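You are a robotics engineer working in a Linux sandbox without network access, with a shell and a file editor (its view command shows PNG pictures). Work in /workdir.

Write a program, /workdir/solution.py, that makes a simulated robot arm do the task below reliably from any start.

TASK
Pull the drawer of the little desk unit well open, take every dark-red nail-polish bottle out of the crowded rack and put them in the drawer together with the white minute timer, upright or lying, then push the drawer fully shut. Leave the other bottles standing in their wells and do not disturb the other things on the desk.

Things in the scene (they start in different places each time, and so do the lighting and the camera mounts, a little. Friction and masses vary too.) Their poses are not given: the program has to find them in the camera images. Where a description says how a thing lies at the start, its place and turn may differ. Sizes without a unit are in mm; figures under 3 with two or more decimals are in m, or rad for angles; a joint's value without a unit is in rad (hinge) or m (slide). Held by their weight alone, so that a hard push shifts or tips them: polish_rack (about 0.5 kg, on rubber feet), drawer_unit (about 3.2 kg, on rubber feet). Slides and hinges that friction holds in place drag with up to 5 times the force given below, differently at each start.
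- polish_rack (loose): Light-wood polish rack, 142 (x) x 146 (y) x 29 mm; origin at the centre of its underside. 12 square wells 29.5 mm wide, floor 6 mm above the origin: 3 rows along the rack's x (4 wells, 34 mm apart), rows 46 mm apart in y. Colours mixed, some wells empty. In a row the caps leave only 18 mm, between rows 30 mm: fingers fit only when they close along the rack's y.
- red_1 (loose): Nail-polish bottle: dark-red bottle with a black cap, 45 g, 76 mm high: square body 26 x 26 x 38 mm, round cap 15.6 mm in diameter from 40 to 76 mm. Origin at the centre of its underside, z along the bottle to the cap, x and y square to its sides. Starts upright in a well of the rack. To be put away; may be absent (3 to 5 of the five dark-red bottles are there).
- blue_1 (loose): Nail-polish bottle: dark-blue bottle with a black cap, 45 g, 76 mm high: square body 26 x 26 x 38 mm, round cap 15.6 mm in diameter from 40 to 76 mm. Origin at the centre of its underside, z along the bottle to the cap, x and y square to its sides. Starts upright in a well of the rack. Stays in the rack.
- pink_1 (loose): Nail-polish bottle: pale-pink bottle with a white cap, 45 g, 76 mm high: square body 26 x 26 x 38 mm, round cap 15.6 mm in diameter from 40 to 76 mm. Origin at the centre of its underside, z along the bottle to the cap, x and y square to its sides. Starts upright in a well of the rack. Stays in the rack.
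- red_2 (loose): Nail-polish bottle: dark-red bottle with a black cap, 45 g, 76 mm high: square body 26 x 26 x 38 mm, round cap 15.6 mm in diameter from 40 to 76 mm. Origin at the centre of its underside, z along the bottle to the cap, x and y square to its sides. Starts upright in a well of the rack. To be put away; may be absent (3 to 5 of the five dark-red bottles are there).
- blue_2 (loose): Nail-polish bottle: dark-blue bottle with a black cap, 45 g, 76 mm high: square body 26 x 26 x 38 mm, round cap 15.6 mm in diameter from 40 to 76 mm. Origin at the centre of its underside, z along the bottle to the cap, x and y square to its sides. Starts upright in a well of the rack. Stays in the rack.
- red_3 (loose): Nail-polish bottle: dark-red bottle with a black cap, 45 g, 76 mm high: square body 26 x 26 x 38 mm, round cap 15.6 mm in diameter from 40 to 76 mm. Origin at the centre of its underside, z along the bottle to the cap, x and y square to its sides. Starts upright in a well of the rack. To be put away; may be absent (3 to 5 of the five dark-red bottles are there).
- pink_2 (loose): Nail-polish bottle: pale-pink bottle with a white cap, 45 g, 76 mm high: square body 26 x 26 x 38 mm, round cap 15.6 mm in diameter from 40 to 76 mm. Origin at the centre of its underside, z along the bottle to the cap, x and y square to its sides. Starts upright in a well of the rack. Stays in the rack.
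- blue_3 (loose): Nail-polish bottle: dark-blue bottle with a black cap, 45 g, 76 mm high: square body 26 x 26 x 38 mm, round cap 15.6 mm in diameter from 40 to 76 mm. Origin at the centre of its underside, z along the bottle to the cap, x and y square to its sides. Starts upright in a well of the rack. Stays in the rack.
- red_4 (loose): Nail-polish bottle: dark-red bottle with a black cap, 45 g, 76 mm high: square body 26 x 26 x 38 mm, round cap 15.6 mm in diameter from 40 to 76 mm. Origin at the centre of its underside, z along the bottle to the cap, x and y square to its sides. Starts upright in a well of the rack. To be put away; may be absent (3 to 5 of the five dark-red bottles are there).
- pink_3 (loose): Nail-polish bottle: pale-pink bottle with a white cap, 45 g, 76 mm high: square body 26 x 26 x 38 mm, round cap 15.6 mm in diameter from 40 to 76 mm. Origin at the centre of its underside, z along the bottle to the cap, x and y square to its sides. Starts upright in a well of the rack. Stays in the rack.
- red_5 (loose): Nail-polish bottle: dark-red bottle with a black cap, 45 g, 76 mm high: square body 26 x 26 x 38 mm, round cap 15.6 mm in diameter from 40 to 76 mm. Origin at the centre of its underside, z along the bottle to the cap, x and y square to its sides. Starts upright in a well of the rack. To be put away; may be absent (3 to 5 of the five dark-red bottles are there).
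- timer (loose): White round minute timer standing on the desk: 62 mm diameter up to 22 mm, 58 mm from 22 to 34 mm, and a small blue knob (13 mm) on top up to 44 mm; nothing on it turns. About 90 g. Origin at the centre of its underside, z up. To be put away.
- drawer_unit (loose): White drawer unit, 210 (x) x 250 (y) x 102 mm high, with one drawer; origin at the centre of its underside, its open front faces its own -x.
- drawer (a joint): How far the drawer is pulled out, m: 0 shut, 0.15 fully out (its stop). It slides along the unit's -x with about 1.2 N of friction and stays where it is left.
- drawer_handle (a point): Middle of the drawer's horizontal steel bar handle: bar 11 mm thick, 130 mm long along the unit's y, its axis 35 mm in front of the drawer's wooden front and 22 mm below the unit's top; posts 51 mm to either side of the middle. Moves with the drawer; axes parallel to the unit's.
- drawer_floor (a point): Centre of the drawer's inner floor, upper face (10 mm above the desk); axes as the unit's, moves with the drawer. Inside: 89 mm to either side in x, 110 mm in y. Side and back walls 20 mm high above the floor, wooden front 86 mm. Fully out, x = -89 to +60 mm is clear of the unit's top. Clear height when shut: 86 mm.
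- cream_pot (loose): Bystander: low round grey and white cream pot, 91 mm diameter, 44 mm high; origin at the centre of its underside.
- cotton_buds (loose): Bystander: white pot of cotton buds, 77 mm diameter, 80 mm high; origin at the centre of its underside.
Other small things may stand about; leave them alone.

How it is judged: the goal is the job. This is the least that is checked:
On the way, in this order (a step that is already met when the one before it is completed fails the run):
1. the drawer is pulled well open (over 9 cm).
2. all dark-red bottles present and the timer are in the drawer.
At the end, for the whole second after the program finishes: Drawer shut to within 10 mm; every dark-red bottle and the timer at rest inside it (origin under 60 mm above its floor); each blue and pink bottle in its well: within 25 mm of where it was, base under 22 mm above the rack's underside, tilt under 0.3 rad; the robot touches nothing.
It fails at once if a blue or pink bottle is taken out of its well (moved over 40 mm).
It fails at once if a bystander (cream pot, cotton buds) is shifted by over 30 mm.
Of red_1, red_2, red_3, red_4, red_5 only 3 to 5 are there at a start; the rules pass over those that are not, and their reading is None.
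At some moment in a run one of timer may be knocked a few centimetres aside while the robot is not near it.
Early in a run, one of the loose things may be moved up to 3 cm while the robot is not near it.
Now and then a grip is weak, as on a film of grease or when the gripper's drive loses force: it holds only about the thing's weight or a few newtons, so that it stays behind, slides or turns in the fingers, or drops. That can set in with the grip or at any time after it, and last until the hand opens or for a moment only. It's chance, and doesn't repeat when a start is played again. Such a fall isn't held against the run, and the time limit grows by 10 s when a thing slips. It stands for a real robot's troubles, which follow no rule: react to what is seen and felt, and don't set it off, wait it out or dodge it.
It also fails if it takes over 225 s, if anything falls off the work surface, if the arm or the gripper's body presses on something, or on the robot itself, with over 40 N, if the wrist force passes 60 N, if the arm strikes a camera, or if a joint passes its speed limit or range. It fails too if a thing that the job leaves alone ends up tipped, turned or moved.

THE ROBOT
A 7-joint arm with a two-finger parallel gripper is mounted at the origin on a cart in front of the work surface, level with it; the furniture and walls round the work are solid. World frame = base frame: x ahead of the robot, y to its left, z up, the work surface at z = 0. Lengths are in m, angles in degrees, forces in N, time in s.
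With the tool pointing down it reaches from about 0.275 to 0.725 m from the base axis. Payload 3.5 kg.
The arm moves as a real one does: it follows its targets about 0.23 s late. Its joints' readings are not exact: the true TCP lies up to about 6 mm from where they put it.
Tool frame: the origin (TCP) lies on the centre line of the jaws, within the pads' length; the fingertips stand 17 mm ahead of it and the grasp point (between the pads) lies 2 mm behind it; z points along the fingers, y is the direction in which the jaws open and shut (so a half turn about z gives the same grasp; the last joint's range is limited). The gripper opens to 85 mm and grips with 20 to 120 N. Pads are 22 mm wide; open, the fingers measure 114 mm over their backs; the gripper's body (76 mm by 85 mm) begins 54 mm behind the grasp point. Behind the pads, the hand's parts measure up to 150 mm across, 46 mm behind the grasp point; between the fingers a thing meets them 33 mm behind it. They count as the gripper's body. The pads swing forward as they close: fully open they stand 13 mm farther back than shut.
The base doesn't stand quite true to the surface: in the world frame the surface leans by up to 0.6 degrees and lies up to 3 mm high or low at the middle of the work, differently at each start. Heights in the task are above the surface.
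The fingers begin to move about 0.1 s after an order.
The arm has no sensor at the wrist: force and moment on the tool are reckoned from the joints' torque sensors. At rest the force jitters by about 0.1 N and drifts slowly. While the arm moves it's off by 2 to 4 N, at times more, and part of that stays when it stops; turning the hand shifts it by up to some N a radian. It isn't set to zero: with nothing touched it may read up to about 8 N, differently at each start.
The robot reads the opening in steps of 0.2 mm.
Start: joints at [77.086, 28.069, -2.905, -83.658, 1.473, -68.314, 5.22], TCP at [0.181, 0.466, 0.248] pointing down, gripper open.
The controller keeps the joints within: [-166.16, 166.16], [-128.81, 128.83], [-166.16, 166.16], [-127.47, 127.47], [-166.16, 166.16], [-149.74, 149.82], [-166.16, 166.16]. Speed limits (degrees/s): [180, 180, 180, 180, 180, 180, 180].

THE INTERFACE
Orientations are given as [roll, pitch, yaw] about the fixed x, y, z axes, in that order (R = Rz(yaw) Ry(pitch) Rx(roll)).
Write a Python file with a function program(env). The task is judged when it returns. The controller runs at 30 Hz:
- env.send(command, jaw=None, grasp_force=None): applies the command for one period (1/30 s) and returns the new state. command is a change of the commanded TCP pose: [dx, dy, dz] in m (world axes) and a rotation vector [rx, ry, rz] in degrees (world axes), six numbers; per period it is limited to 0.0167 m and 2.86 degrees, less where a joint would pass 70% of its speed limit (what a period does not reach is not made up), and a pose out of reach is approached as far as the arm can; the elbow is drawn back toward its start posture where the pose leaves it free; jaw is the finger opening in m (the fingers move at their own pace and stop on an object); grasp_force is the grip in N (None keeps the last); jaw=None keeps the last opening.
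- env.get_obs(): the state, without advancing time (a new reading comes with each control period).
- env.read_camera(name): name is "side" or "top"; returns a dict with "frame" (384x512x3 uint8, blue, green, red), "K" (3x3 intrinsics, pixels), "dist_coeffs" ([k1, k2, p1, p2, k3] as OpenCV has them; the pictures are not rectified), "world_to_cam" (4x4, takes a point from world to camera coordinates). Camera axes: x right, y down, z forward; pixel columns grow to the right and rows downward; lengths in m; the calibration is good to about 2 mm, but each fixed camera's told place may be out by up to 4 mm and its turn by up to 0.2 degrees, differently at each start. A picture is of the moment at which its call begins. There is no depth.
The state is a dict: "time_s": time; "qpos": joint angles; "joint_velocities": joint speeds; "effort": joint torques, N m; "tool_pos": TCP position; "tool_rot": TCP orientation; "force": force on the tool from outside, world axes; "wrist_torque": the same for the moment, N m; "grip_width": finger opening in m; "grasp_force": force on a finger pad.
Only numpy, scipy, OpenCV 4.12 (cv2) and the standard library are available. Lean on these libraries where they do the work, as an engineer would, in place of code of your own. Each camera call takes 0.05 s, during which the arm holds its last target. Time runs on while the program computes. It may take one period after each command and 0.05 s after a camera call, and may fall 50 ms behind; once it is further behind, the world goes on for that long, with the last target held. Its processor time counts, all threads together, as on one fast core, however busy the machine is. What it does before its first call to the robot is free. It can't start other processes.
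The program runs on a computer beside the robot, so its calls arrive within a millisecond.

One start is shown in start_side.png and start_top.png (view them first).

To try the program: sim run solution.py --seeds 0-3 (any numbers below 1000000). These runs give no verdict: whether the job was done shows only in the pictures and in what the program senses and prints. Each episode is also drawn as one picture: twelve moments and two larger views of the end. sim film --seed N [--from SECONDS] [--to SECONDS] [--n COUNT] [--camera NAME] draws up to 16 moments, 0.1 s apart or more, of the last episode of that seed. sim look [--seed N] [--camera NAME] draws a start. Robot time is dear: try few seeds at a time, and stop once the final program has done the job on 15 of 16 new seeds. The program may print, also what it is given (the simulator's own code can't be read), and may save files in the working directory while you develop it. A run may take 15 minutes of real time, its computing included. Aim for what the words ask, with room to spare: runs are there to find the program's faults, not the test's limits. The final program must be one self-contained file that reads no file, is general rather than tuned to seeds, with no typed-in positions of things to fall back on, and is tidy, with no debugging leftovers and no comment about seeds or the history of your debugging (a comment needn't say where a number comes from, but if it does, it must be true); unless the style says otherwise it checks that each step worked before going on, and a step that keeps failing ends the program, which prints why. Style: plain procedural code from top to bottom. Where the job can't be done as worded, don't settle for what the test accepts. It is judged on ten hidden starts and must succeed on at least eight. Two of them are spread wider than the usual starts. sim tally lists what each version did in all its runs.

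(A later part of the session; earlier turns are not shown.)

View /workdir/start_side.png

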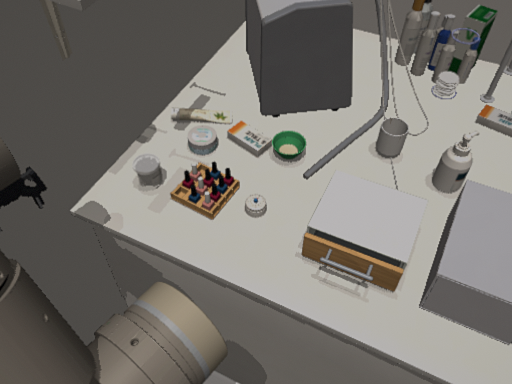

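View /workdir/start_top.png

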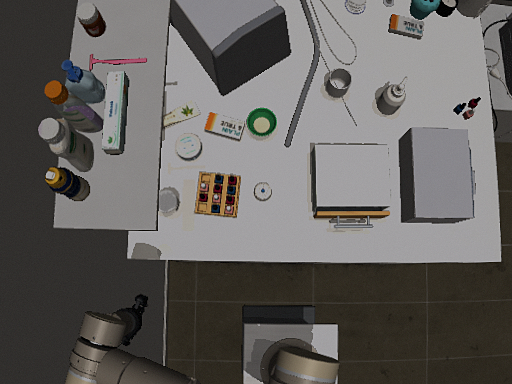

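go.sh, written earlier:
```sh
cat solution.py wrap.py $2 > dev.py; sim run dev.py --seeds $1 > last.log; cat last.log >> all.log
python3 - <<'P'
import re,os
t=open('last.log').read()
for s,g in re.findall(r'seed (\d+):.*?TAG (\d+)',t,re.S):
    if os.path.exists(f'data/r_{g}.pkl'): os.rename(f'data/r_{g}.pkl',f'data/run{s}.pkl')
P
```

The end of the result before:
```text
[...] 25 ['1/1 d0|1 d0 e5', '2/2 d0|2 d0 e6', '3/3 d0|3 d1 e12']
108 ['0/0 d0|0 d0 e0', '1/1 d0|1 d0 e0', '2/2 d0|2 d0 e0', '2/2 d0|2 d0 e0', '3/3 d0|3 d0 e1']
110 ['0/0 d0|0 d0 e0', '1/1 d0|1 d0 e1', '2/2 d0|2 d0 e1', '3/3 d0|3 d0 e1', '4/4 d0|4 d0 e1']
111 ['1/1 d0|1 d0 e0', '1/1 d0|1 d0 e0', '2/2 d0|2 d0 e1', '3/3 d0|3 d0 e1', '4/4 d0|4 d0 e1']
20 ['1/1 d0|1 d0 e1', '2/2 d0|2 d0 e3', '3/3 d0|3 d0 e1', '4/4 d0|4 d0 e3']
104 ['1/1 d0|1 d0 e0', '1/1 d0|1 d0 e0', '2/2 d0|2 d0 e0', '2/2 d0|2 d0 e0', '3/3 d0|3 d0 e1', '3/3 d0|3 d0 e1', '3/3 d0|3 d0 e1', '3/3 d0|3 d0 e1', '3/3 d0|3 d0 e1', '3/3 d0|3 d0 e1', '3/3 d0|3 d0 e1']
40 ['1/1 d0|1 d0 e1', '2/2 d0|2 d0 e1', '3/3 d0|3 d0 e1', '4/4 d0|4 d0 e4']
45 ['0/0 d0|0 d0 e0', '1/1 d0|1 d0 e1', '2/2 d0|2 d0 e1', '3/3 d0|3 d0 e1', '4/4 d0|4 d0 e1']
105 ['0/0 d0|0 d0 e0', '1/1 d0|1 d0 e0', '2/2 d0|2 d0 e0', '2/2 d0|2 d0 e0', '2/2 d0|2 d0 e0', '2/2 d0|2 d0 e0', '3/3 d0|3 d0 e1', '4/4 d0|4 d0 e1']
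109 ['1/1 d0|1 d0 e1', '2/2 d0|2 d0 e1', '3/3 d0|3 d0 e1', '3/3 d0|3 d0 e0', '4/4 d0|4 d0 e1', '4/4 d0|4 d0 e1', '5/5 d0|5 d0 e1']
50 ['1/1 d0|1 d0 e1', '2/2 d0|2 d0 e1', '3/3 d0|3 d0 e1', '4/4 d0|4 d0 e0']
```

```bash
cd /workdir; cat > jam.py <<'E'

_ro=read_opening;_J=[]
def read_opening(v,d):
    o=_ro(v,d)
    if o<.005 and _E[0].get_obs()['time_s']>60 and not _J: _J.append(1);return .009
    return o
E
sh go.sh 506 jam.py; tail -22 last.log | cut -c1-250; awk 'length>120' solution.py; md5sum solution.py; sim run solution.py --seeds 600-603 | tee g1.log
```

```text
    46.9   stow timer -> [0.0, -42.0, 10.0]
    50.8 S rack [459.8, 195.3] -6.8 bbppbererrpe unit [ 630.7 -133.2] -4.7 open 144.5 T [2.1, -43.2, 10.0] B []
    62.1   contact [-0.1 -0.5  0.5]
    62.6   stow bottle -> [-54.0, 0.0, 10.0]
    65.9 S rack [459.8, 195.3] -6.8 bbppbeeerrpe unit [ 630.9 -133.3] -4.7 open 144.5 T [2.0, -43.1, 10.0] B [[-51.1, 0.1, 10.0]]
    77.3   contact [-0.  -0.5  1. ]
    77.9   stow bottle -> [18.0, 24.0, 10.0]
    81.4 S rack [459.5, 194.5] -6.4 bbppbeeeerpe unit [ 630.4 -133.3] -4.7 open 144.0 T [2.0, -43.1, 10.0] B [[-51.3, -0.3, 10.0], [21.4, 23.8, 10.0]]
    92.6   contact [-0.  -0.5  0.9]
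    93.1   stow bottle -> [-30.0, 48.0, 10.0]
    96.5 S rack [459.6, 194.2] -6.2 bbppbeeeeepe unit [ 630.8 -133.6] -4.8 open 144.5 T [2.1, -42.9, 10.0] B [[-51.8, -0.1, 10.0], [21.9, 24.2, 10.0], [-27.7, 47.8, 10.0]]
    106.9   contact [-6.5  0.2 -0.3]
    110.7 S rack [459.4, 194.1] -6.2 bbppbeeeeepe unit [ 638.1 -133.9] -4.6 open 9.0 T None B []
    The drawer stopped 9 mm short.
    124.5 S rack [459.4, 194.1] -6.3 bbppbeeeeepe unit [ 630.1 -133.1] -4.7 open 136.0 T [1.6, -43.2, 10.0] B [[21.4, 23.7, 10.0], [-27.6, 47.4, 10.0], [-51.3, -0.4, 10.0]]
    133.7   stow jammed bottle -> [-54.0, 0.0, 10.0]
    137.4 S rack [459.4, 194.1] -6.3 bbppbeeeeepe unit [ 630.1 -133.2] -4.7 open 136.0 T [1.6, -43.2, 10.0] B [[21.6, 23.7, 10.0], [-27.0, 47.5, 10.0], [-53.8, -0.2, 10.0]]
    147.3   contact [-5.9 -0.7 -0.2]
    151.2 S rack [459.4, 194.2] -6.2 bbppbeeeeepe unit [ 630.7 -133.6] -4.6 open 1.5 T None B []
    Done: 3 bottles and the timer are in the shut drawer.
seed 506 drawn, picture: /workdir/pics/film_101_506.png
1 run
26a8892f406a484419426e063dbdf7c0  solution.py
seed 600: ran (130.22 s, 4.79 s of it while the program computed)
  peaks (forces smoothed over 0.04 s; joint_speed as a share of its limit): {'wrist_N': 19.53, 'joint_speed': 0.69}
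  printed:
    Done: 4 bottles and the timer are in the shut drawer.
seed 601: ran (144.52 s, 5.55 s of it while the program computed)
  peaks (forces smoothed over 0.04 s; joint_speed as a share of its limit): {'wrist_N': 23.06, 'joint_speed': 0.7}
  printed:
    Done: 5 bottles and the timer are in the shut drawer.
seed 602: ran (157.56 s, 5.86 s of it while the program computed)
  peaks (forces smoothed over 0.04 s; joint_speed as a share of its limit): {'wrist_N': 22.91, 'joint_speed': 0.7}
  printed:
    The grip on the bottle is weak.
    The grip on the bottle is weak.
    Done: 5 bottles and the timer are in the shut drawer.
seed 603: ran (130.42 s, 5.29 s of it while the program computed)
  peaks (forces smoothed over 0.04 s; joint_speed as a share of its limit): {'wrist_N': 20.33, 'joint_speed': 0.69}
  printed:
    Done: 4 bottles and the timer are in the shut drawer.
seed 600 drawn, picture: /workdir/pics/film_105_600.png
seed 601 drawn, picture: /workdir/pics/film_105_601.png
seed 602 drawn, picture: /workdir/pics/film_105_602.png
seed 603 drawn, picture: /workdir/pics/film_105_603.png
4 run
```

```bash
cd /workdir; sim run solution.py --seeds 604-607 | tee g2.log | grep -v drawn; if ! grep -q -i -E "stopped|Not conf" g2.log; then sim run solution.py --seeds 608-611 | tee g3.log | grep -v drawn; fi
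```

```text
seed 604: ran (131.44 s, 4.97 s of it while the program computed)
  peaks (forces smoothed over 0.04 s; joint_speed as a share of its limit): {'wrist_N': 19.9, 'joint_speed': 0.69}
  printed:
    Done: 4 bottles and the timer are in the shut drawer.
seed 605: ran (128.06 s, 5.06 s of it while the program computed)
  peaks (forces smoothed over 0.04 s; joint_speed as a share of its limit): {'wrist_N': 19.63, 'joint_speed': 0.69}
  printed:
    Done: 4 bottles and the timer are in the shut drawer.
seed 606: ran (118.3 s, 4.0 s of it while the program computed)
  peaks (forces smoothed over 0.04 s; joint_speed as a share of its limit): {'wrist_N': 22.38, 'joint_speed': 0.7}
  printed:
    The grip on the bottle is weak.
    Done: 3 bottles and the timer are in the shut drawer.
seed 607: ran (111.47 s, 4.1 s of it while the program computed)
  peaks (forces smoothed over 0.04 s; joint_speed as a share of its limit): {'wrist_N': 21.58, 'joint_speed': 0.69}
  printed:
    Done: 3 bottles and the timer are in the shut drawer.
4 run
seed 608: ran (133.39 s, 5.42 s of it while the program computed)
  peaks (forces smoothed over 0.04 s; joint_speed as a share of its limit): {'wrist_N': 18.38, 'joint_speed': 0.69}
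  printed:
    Done: 4 bottles and the timer are in the shut drawer.
seed 609: ran (129.02 s, 5.22 s of it while the program computed)
  peaks (forces smoothed over 0.04 s; joint_speed as a share of its limit): {'wrist_N': 22.09, 'joint_speed': 0.68}
  printed:
    Done: 4 bottles and the timer are in the shut drawer.
seed 610: ran (125.63 s, 5.47 s of it while the program computed)
  peaks (forces smoothed over 0.04 s; joint_speed as a share of its limit): {'wrist_N': 23.06, 'joint_speed': 0.69}
  printed:
    The grip on the timer is weak.
    The grip on the bottle is weak.
    Done: 4 bottles and the timer are in the shut drawer.
seed 611: ran (118.93 s, 5.8 s of it while the program computed)
  peaks (forces smoothed over 0.04 s; joint_speed as a share of its limit): {'wrist_N': 22.13, 'joint_speed': 0.7}
  printed:
    The timer may have moved: looking again.
    Done: 3 bottles and the timer are in the shut drawer.
4 run
```

```bash
cd /workdir; sim run solution.py --seeds 612-615 | tee g4.log | grep -v drawn; python3 - <<'E'
import cv2,glob,numpy as np
for k in range(2):
    r=[]
    for s in range(600+8*k,608+8*k):
        f=cv2.imread(glob.glob(f'pics/film_*_{s}.png')[0])
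        a=cv2.resize(f[:225,:300],(600,450),interpolation=cv2.INTER_CUBIC)[100:390,130:530];b=f[675:,600:][100:390,130:530]
        im=cv2.resize(np.hstack([a,b]),None,fx=1.25,fy=1.25,interpolation=cv2.INTER_CUBIC);cv2.putText(im,str(s),(5,25),0,.8,(0,0,255),2);r.append(im)
    cv2.imwrite(f'pics/end{k}.png',np.vstack([np.hstack(r[i:i+2]) for i in range(0,8,2)]))
E
sim tally | tail -12; md5sum solution.py
```

View /workdir/pics/end0.png

View /workdir/pics/end1.png

```text
seed 612: ran (148.14 s, 5.61 s of it while the program computed)
  peaks (forces smoothed over 0.04 s; joint_speed as a share of its limit): {'wrist_N': 20.15, 'joint_speed': 0.69}
  printed:
    The grip on the timer is weak.
    Done: 5 bottles and the timer are in the shut drawer.
seed 613: ran (134.33 s, 5.03 s of it while the program computed)
  peaks (forces smoothed over 0.04 s; joint_speed as a share of its limit): {'wrist_N': 18.43, 'joint_speed': 0.69}
  printed:
    The grip on the timer is weak.
    The grip on the bottle is weak.
    Done: 4 bottles and the timer are in the shut drawer.
seed 614: ran (129.85 s, 5.08 s of it while the program computed)
  peaks (forces smoothed over 0.04 s; joint_speed as a share of its limit): {'wrist_N': 24.8, 'joint_speed': 0.69}
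  printed:
    Done: 4 bottles and the timer are in the shut drawer.
seed 615: ran (150.92 s, 6.29 s of it while the program computed)
  peaks (forces smoothed over 0.04 s; joint_speed as a share of its limit): {'wrist_N': 22.61, 'joint_speed': 0.7}
  printed:
    Done: 5 bottles and the timer are in the shut drawer.
4 run
version 5, exp3.py: 1 runs, on seeds 23; peak wrist force 2 N, highest fall 0 mm, largest shift of a thing to be left alone 0 mm
version 6, dev.py: 2 runs, on seeds 0,5; peak wrist force 61 N, highest fall 1 mm, largest shift of a thing to be left alone 18 mm
version 7, dev.py: 3 runs, on seeds 0,5,20; peak wrist force 30 N, highest fall 4 mm, largest shift of a thing to be left alone 3 mm
version 8, dev.py: 4 runs, on seeds 100-103; peak wrist force 28 N, highest fall 0 mm, largest shift of a thing to be left alone 7 mm
version 9, dev.py: 4 runs, on seeds 104-107; peak wrist force 62 N, highest fall 57 mm, largest shift of a thing to be left alone 9 mm
version 10, dev.py: 4 runs, on seeds 104-106,108; peak wrist force 40 N, highest fall 88 mm, largest shift of a thing to be left alone 530 mm
version 11, dev.py: 4 runs, on seeds 25,40,45,50; peak wrist force 23 N, highest fall 0 mm, largest shift of a thing to be left alone 1 mm
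version 12, dev.py: 4 runs, on seeds 108-111; peak wrist force 24 N, highest fall 48 mm, largest shift of a thing to be left alone 2 mm
version 13, solution.py: 8 runs, on seeds 500-507; peak wrist force 30 N, highest fall 33 mm, largest shift of a thing to be left alone 3 mm
version 14, dev.py: 1 runs, on seeds 500; peak wrist force 23 N, highest fall 0 mm, largest shift of a thing to be left alone 0 mm
version 15, dev.py: 1 runs, on seeds 506; peak wrist force 21 N, highest fall 0 mm, largest shift of a thing to be left alone 2 mm
version 16, solution.py as it stands: 16 runs, on seeds 600-615; peak wrist force 25 N, highest fall 1 mm, largest shift of a thing to be left alone 2 mm
26a8892f406a484419426e063dbdf7c0  solution.py
```

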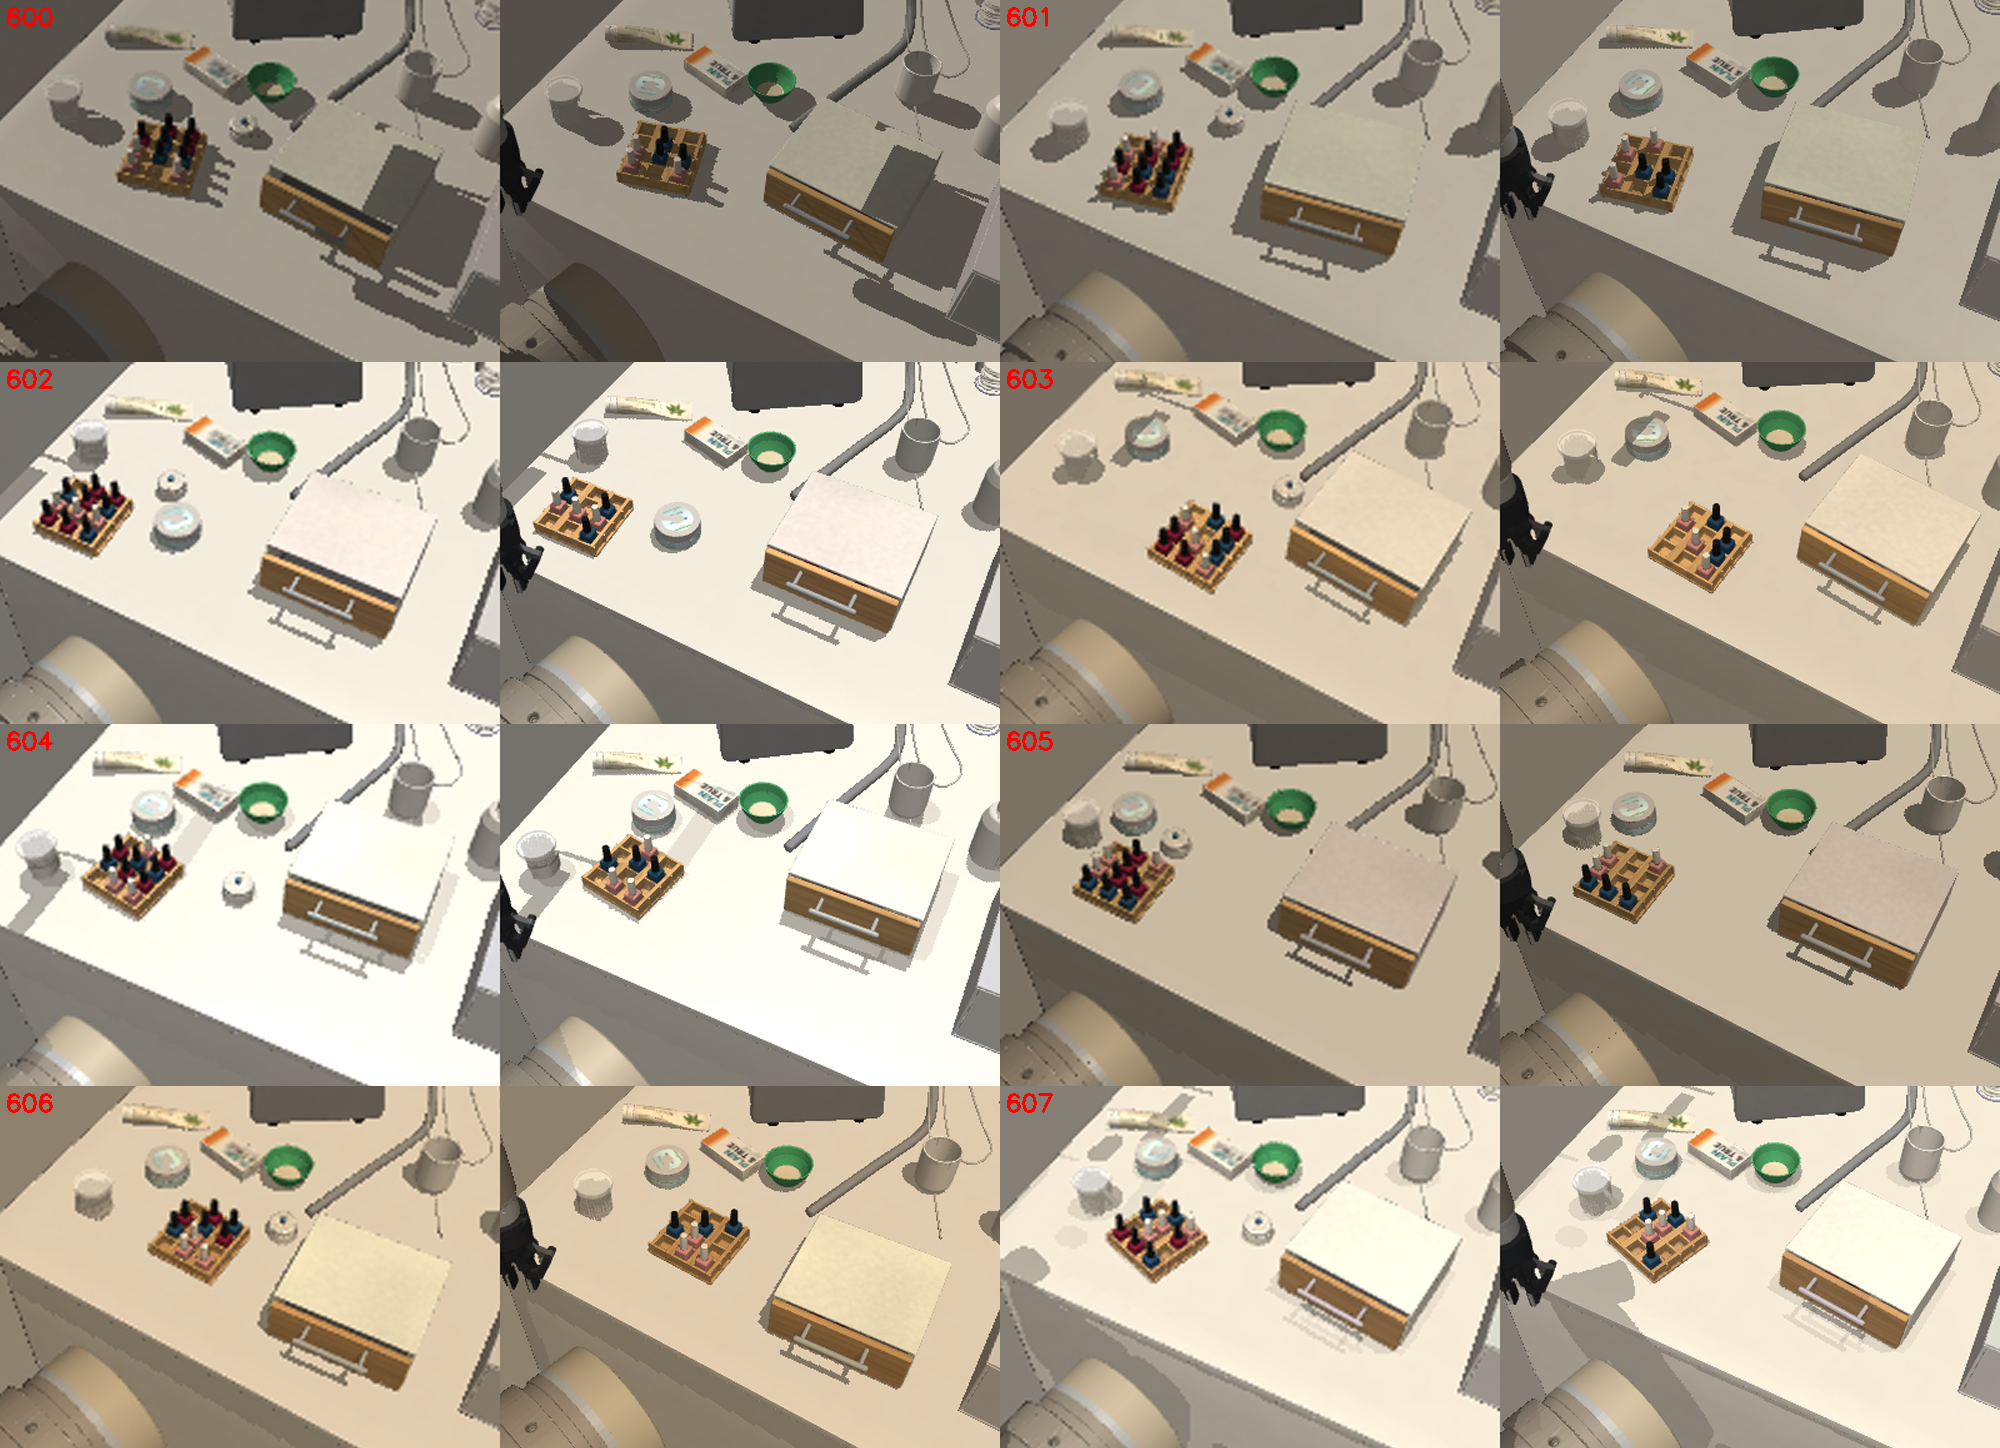

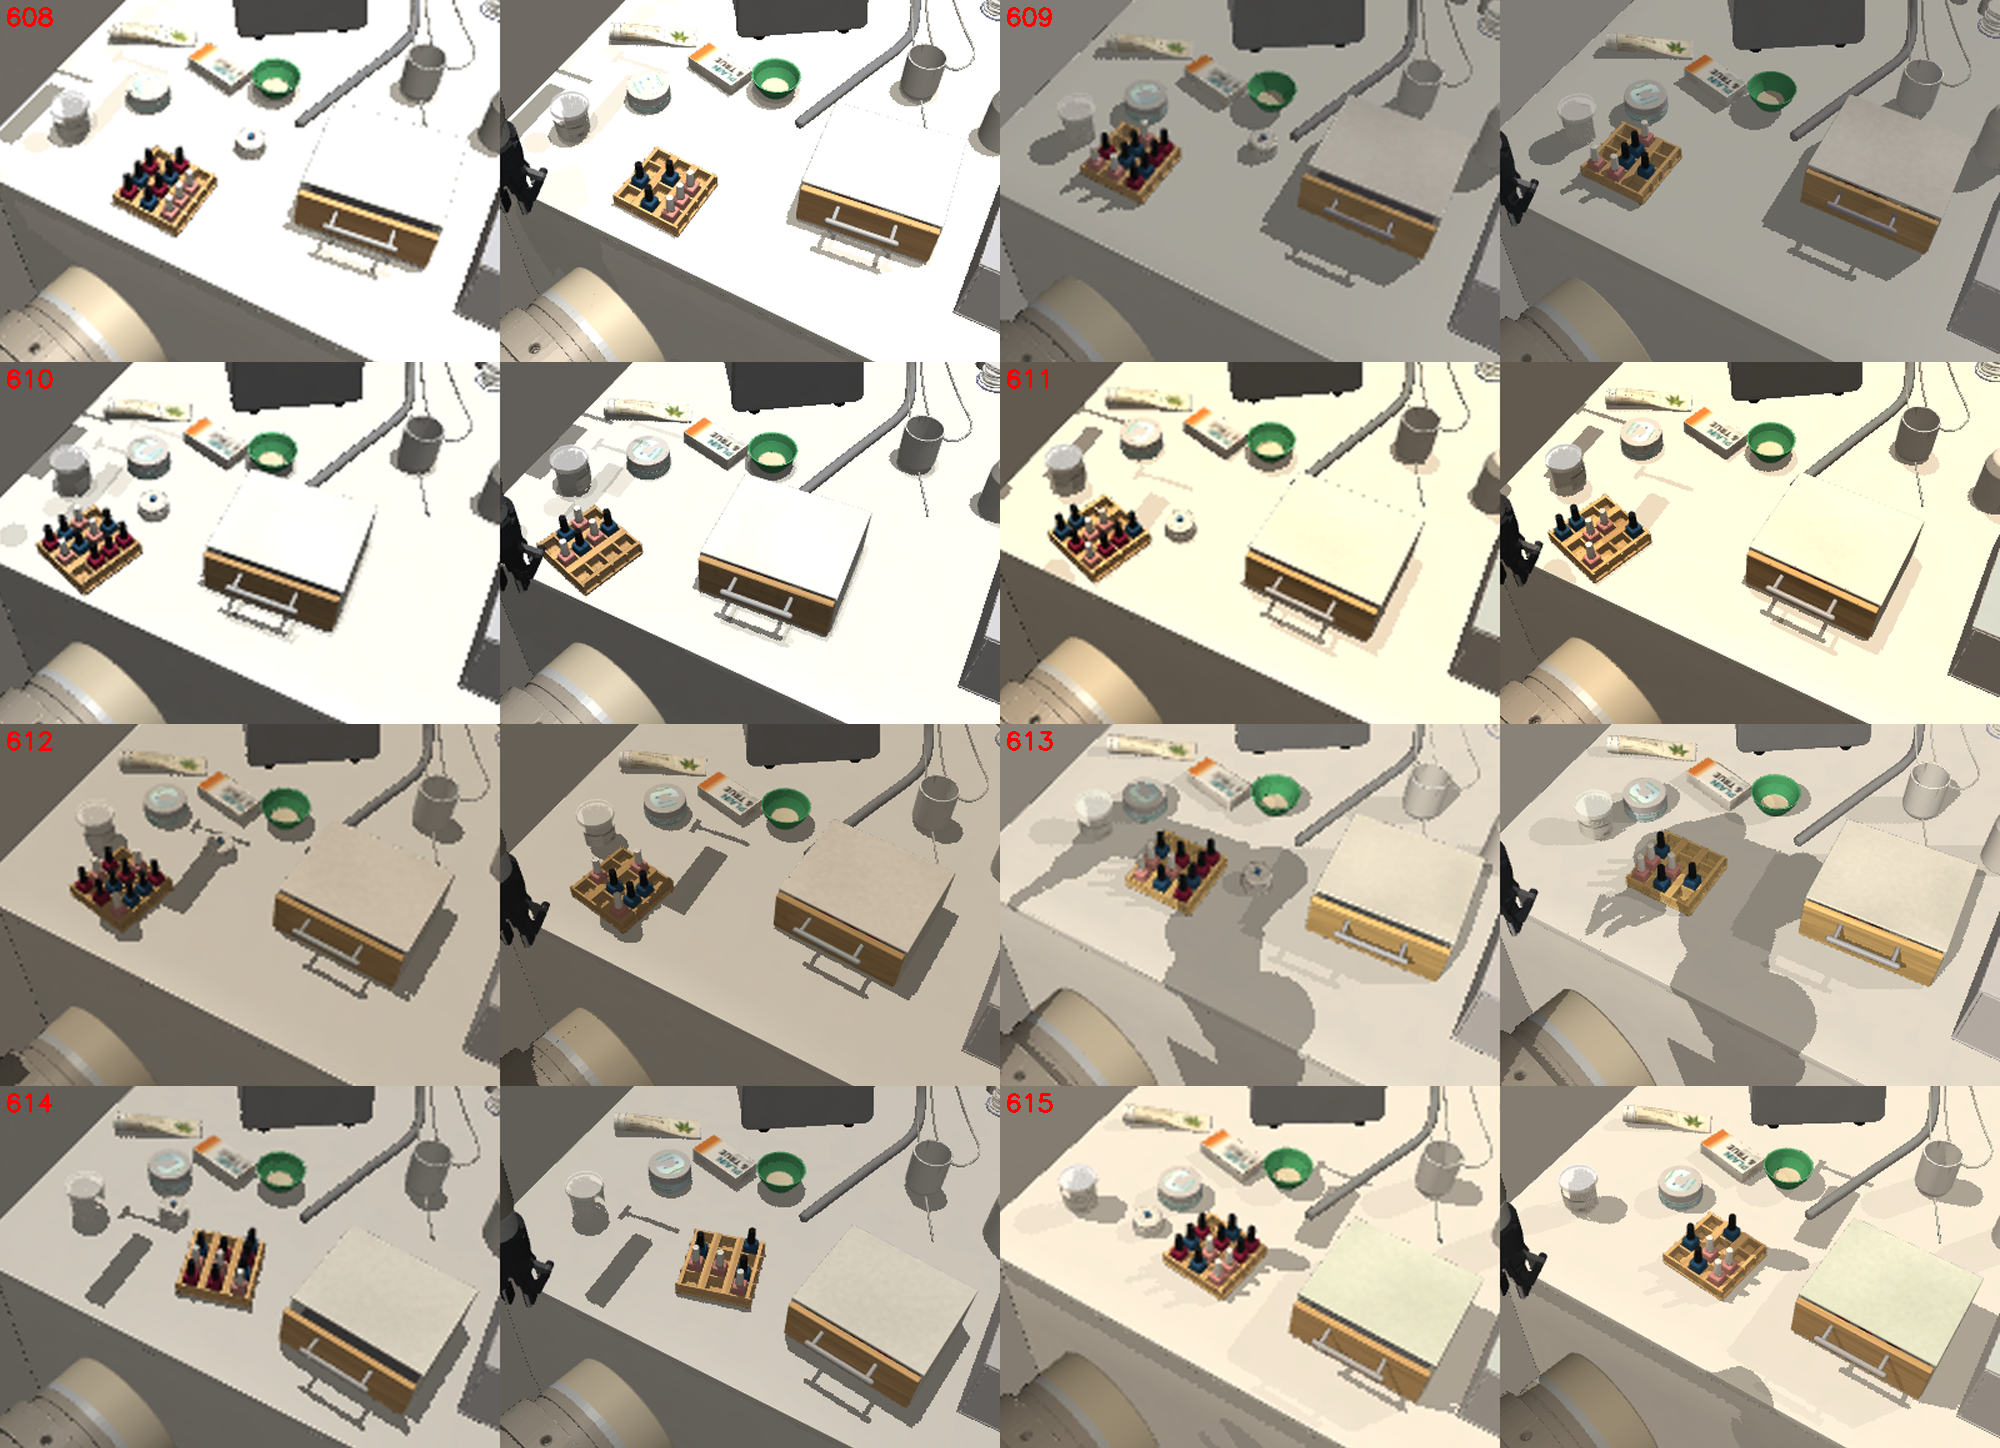

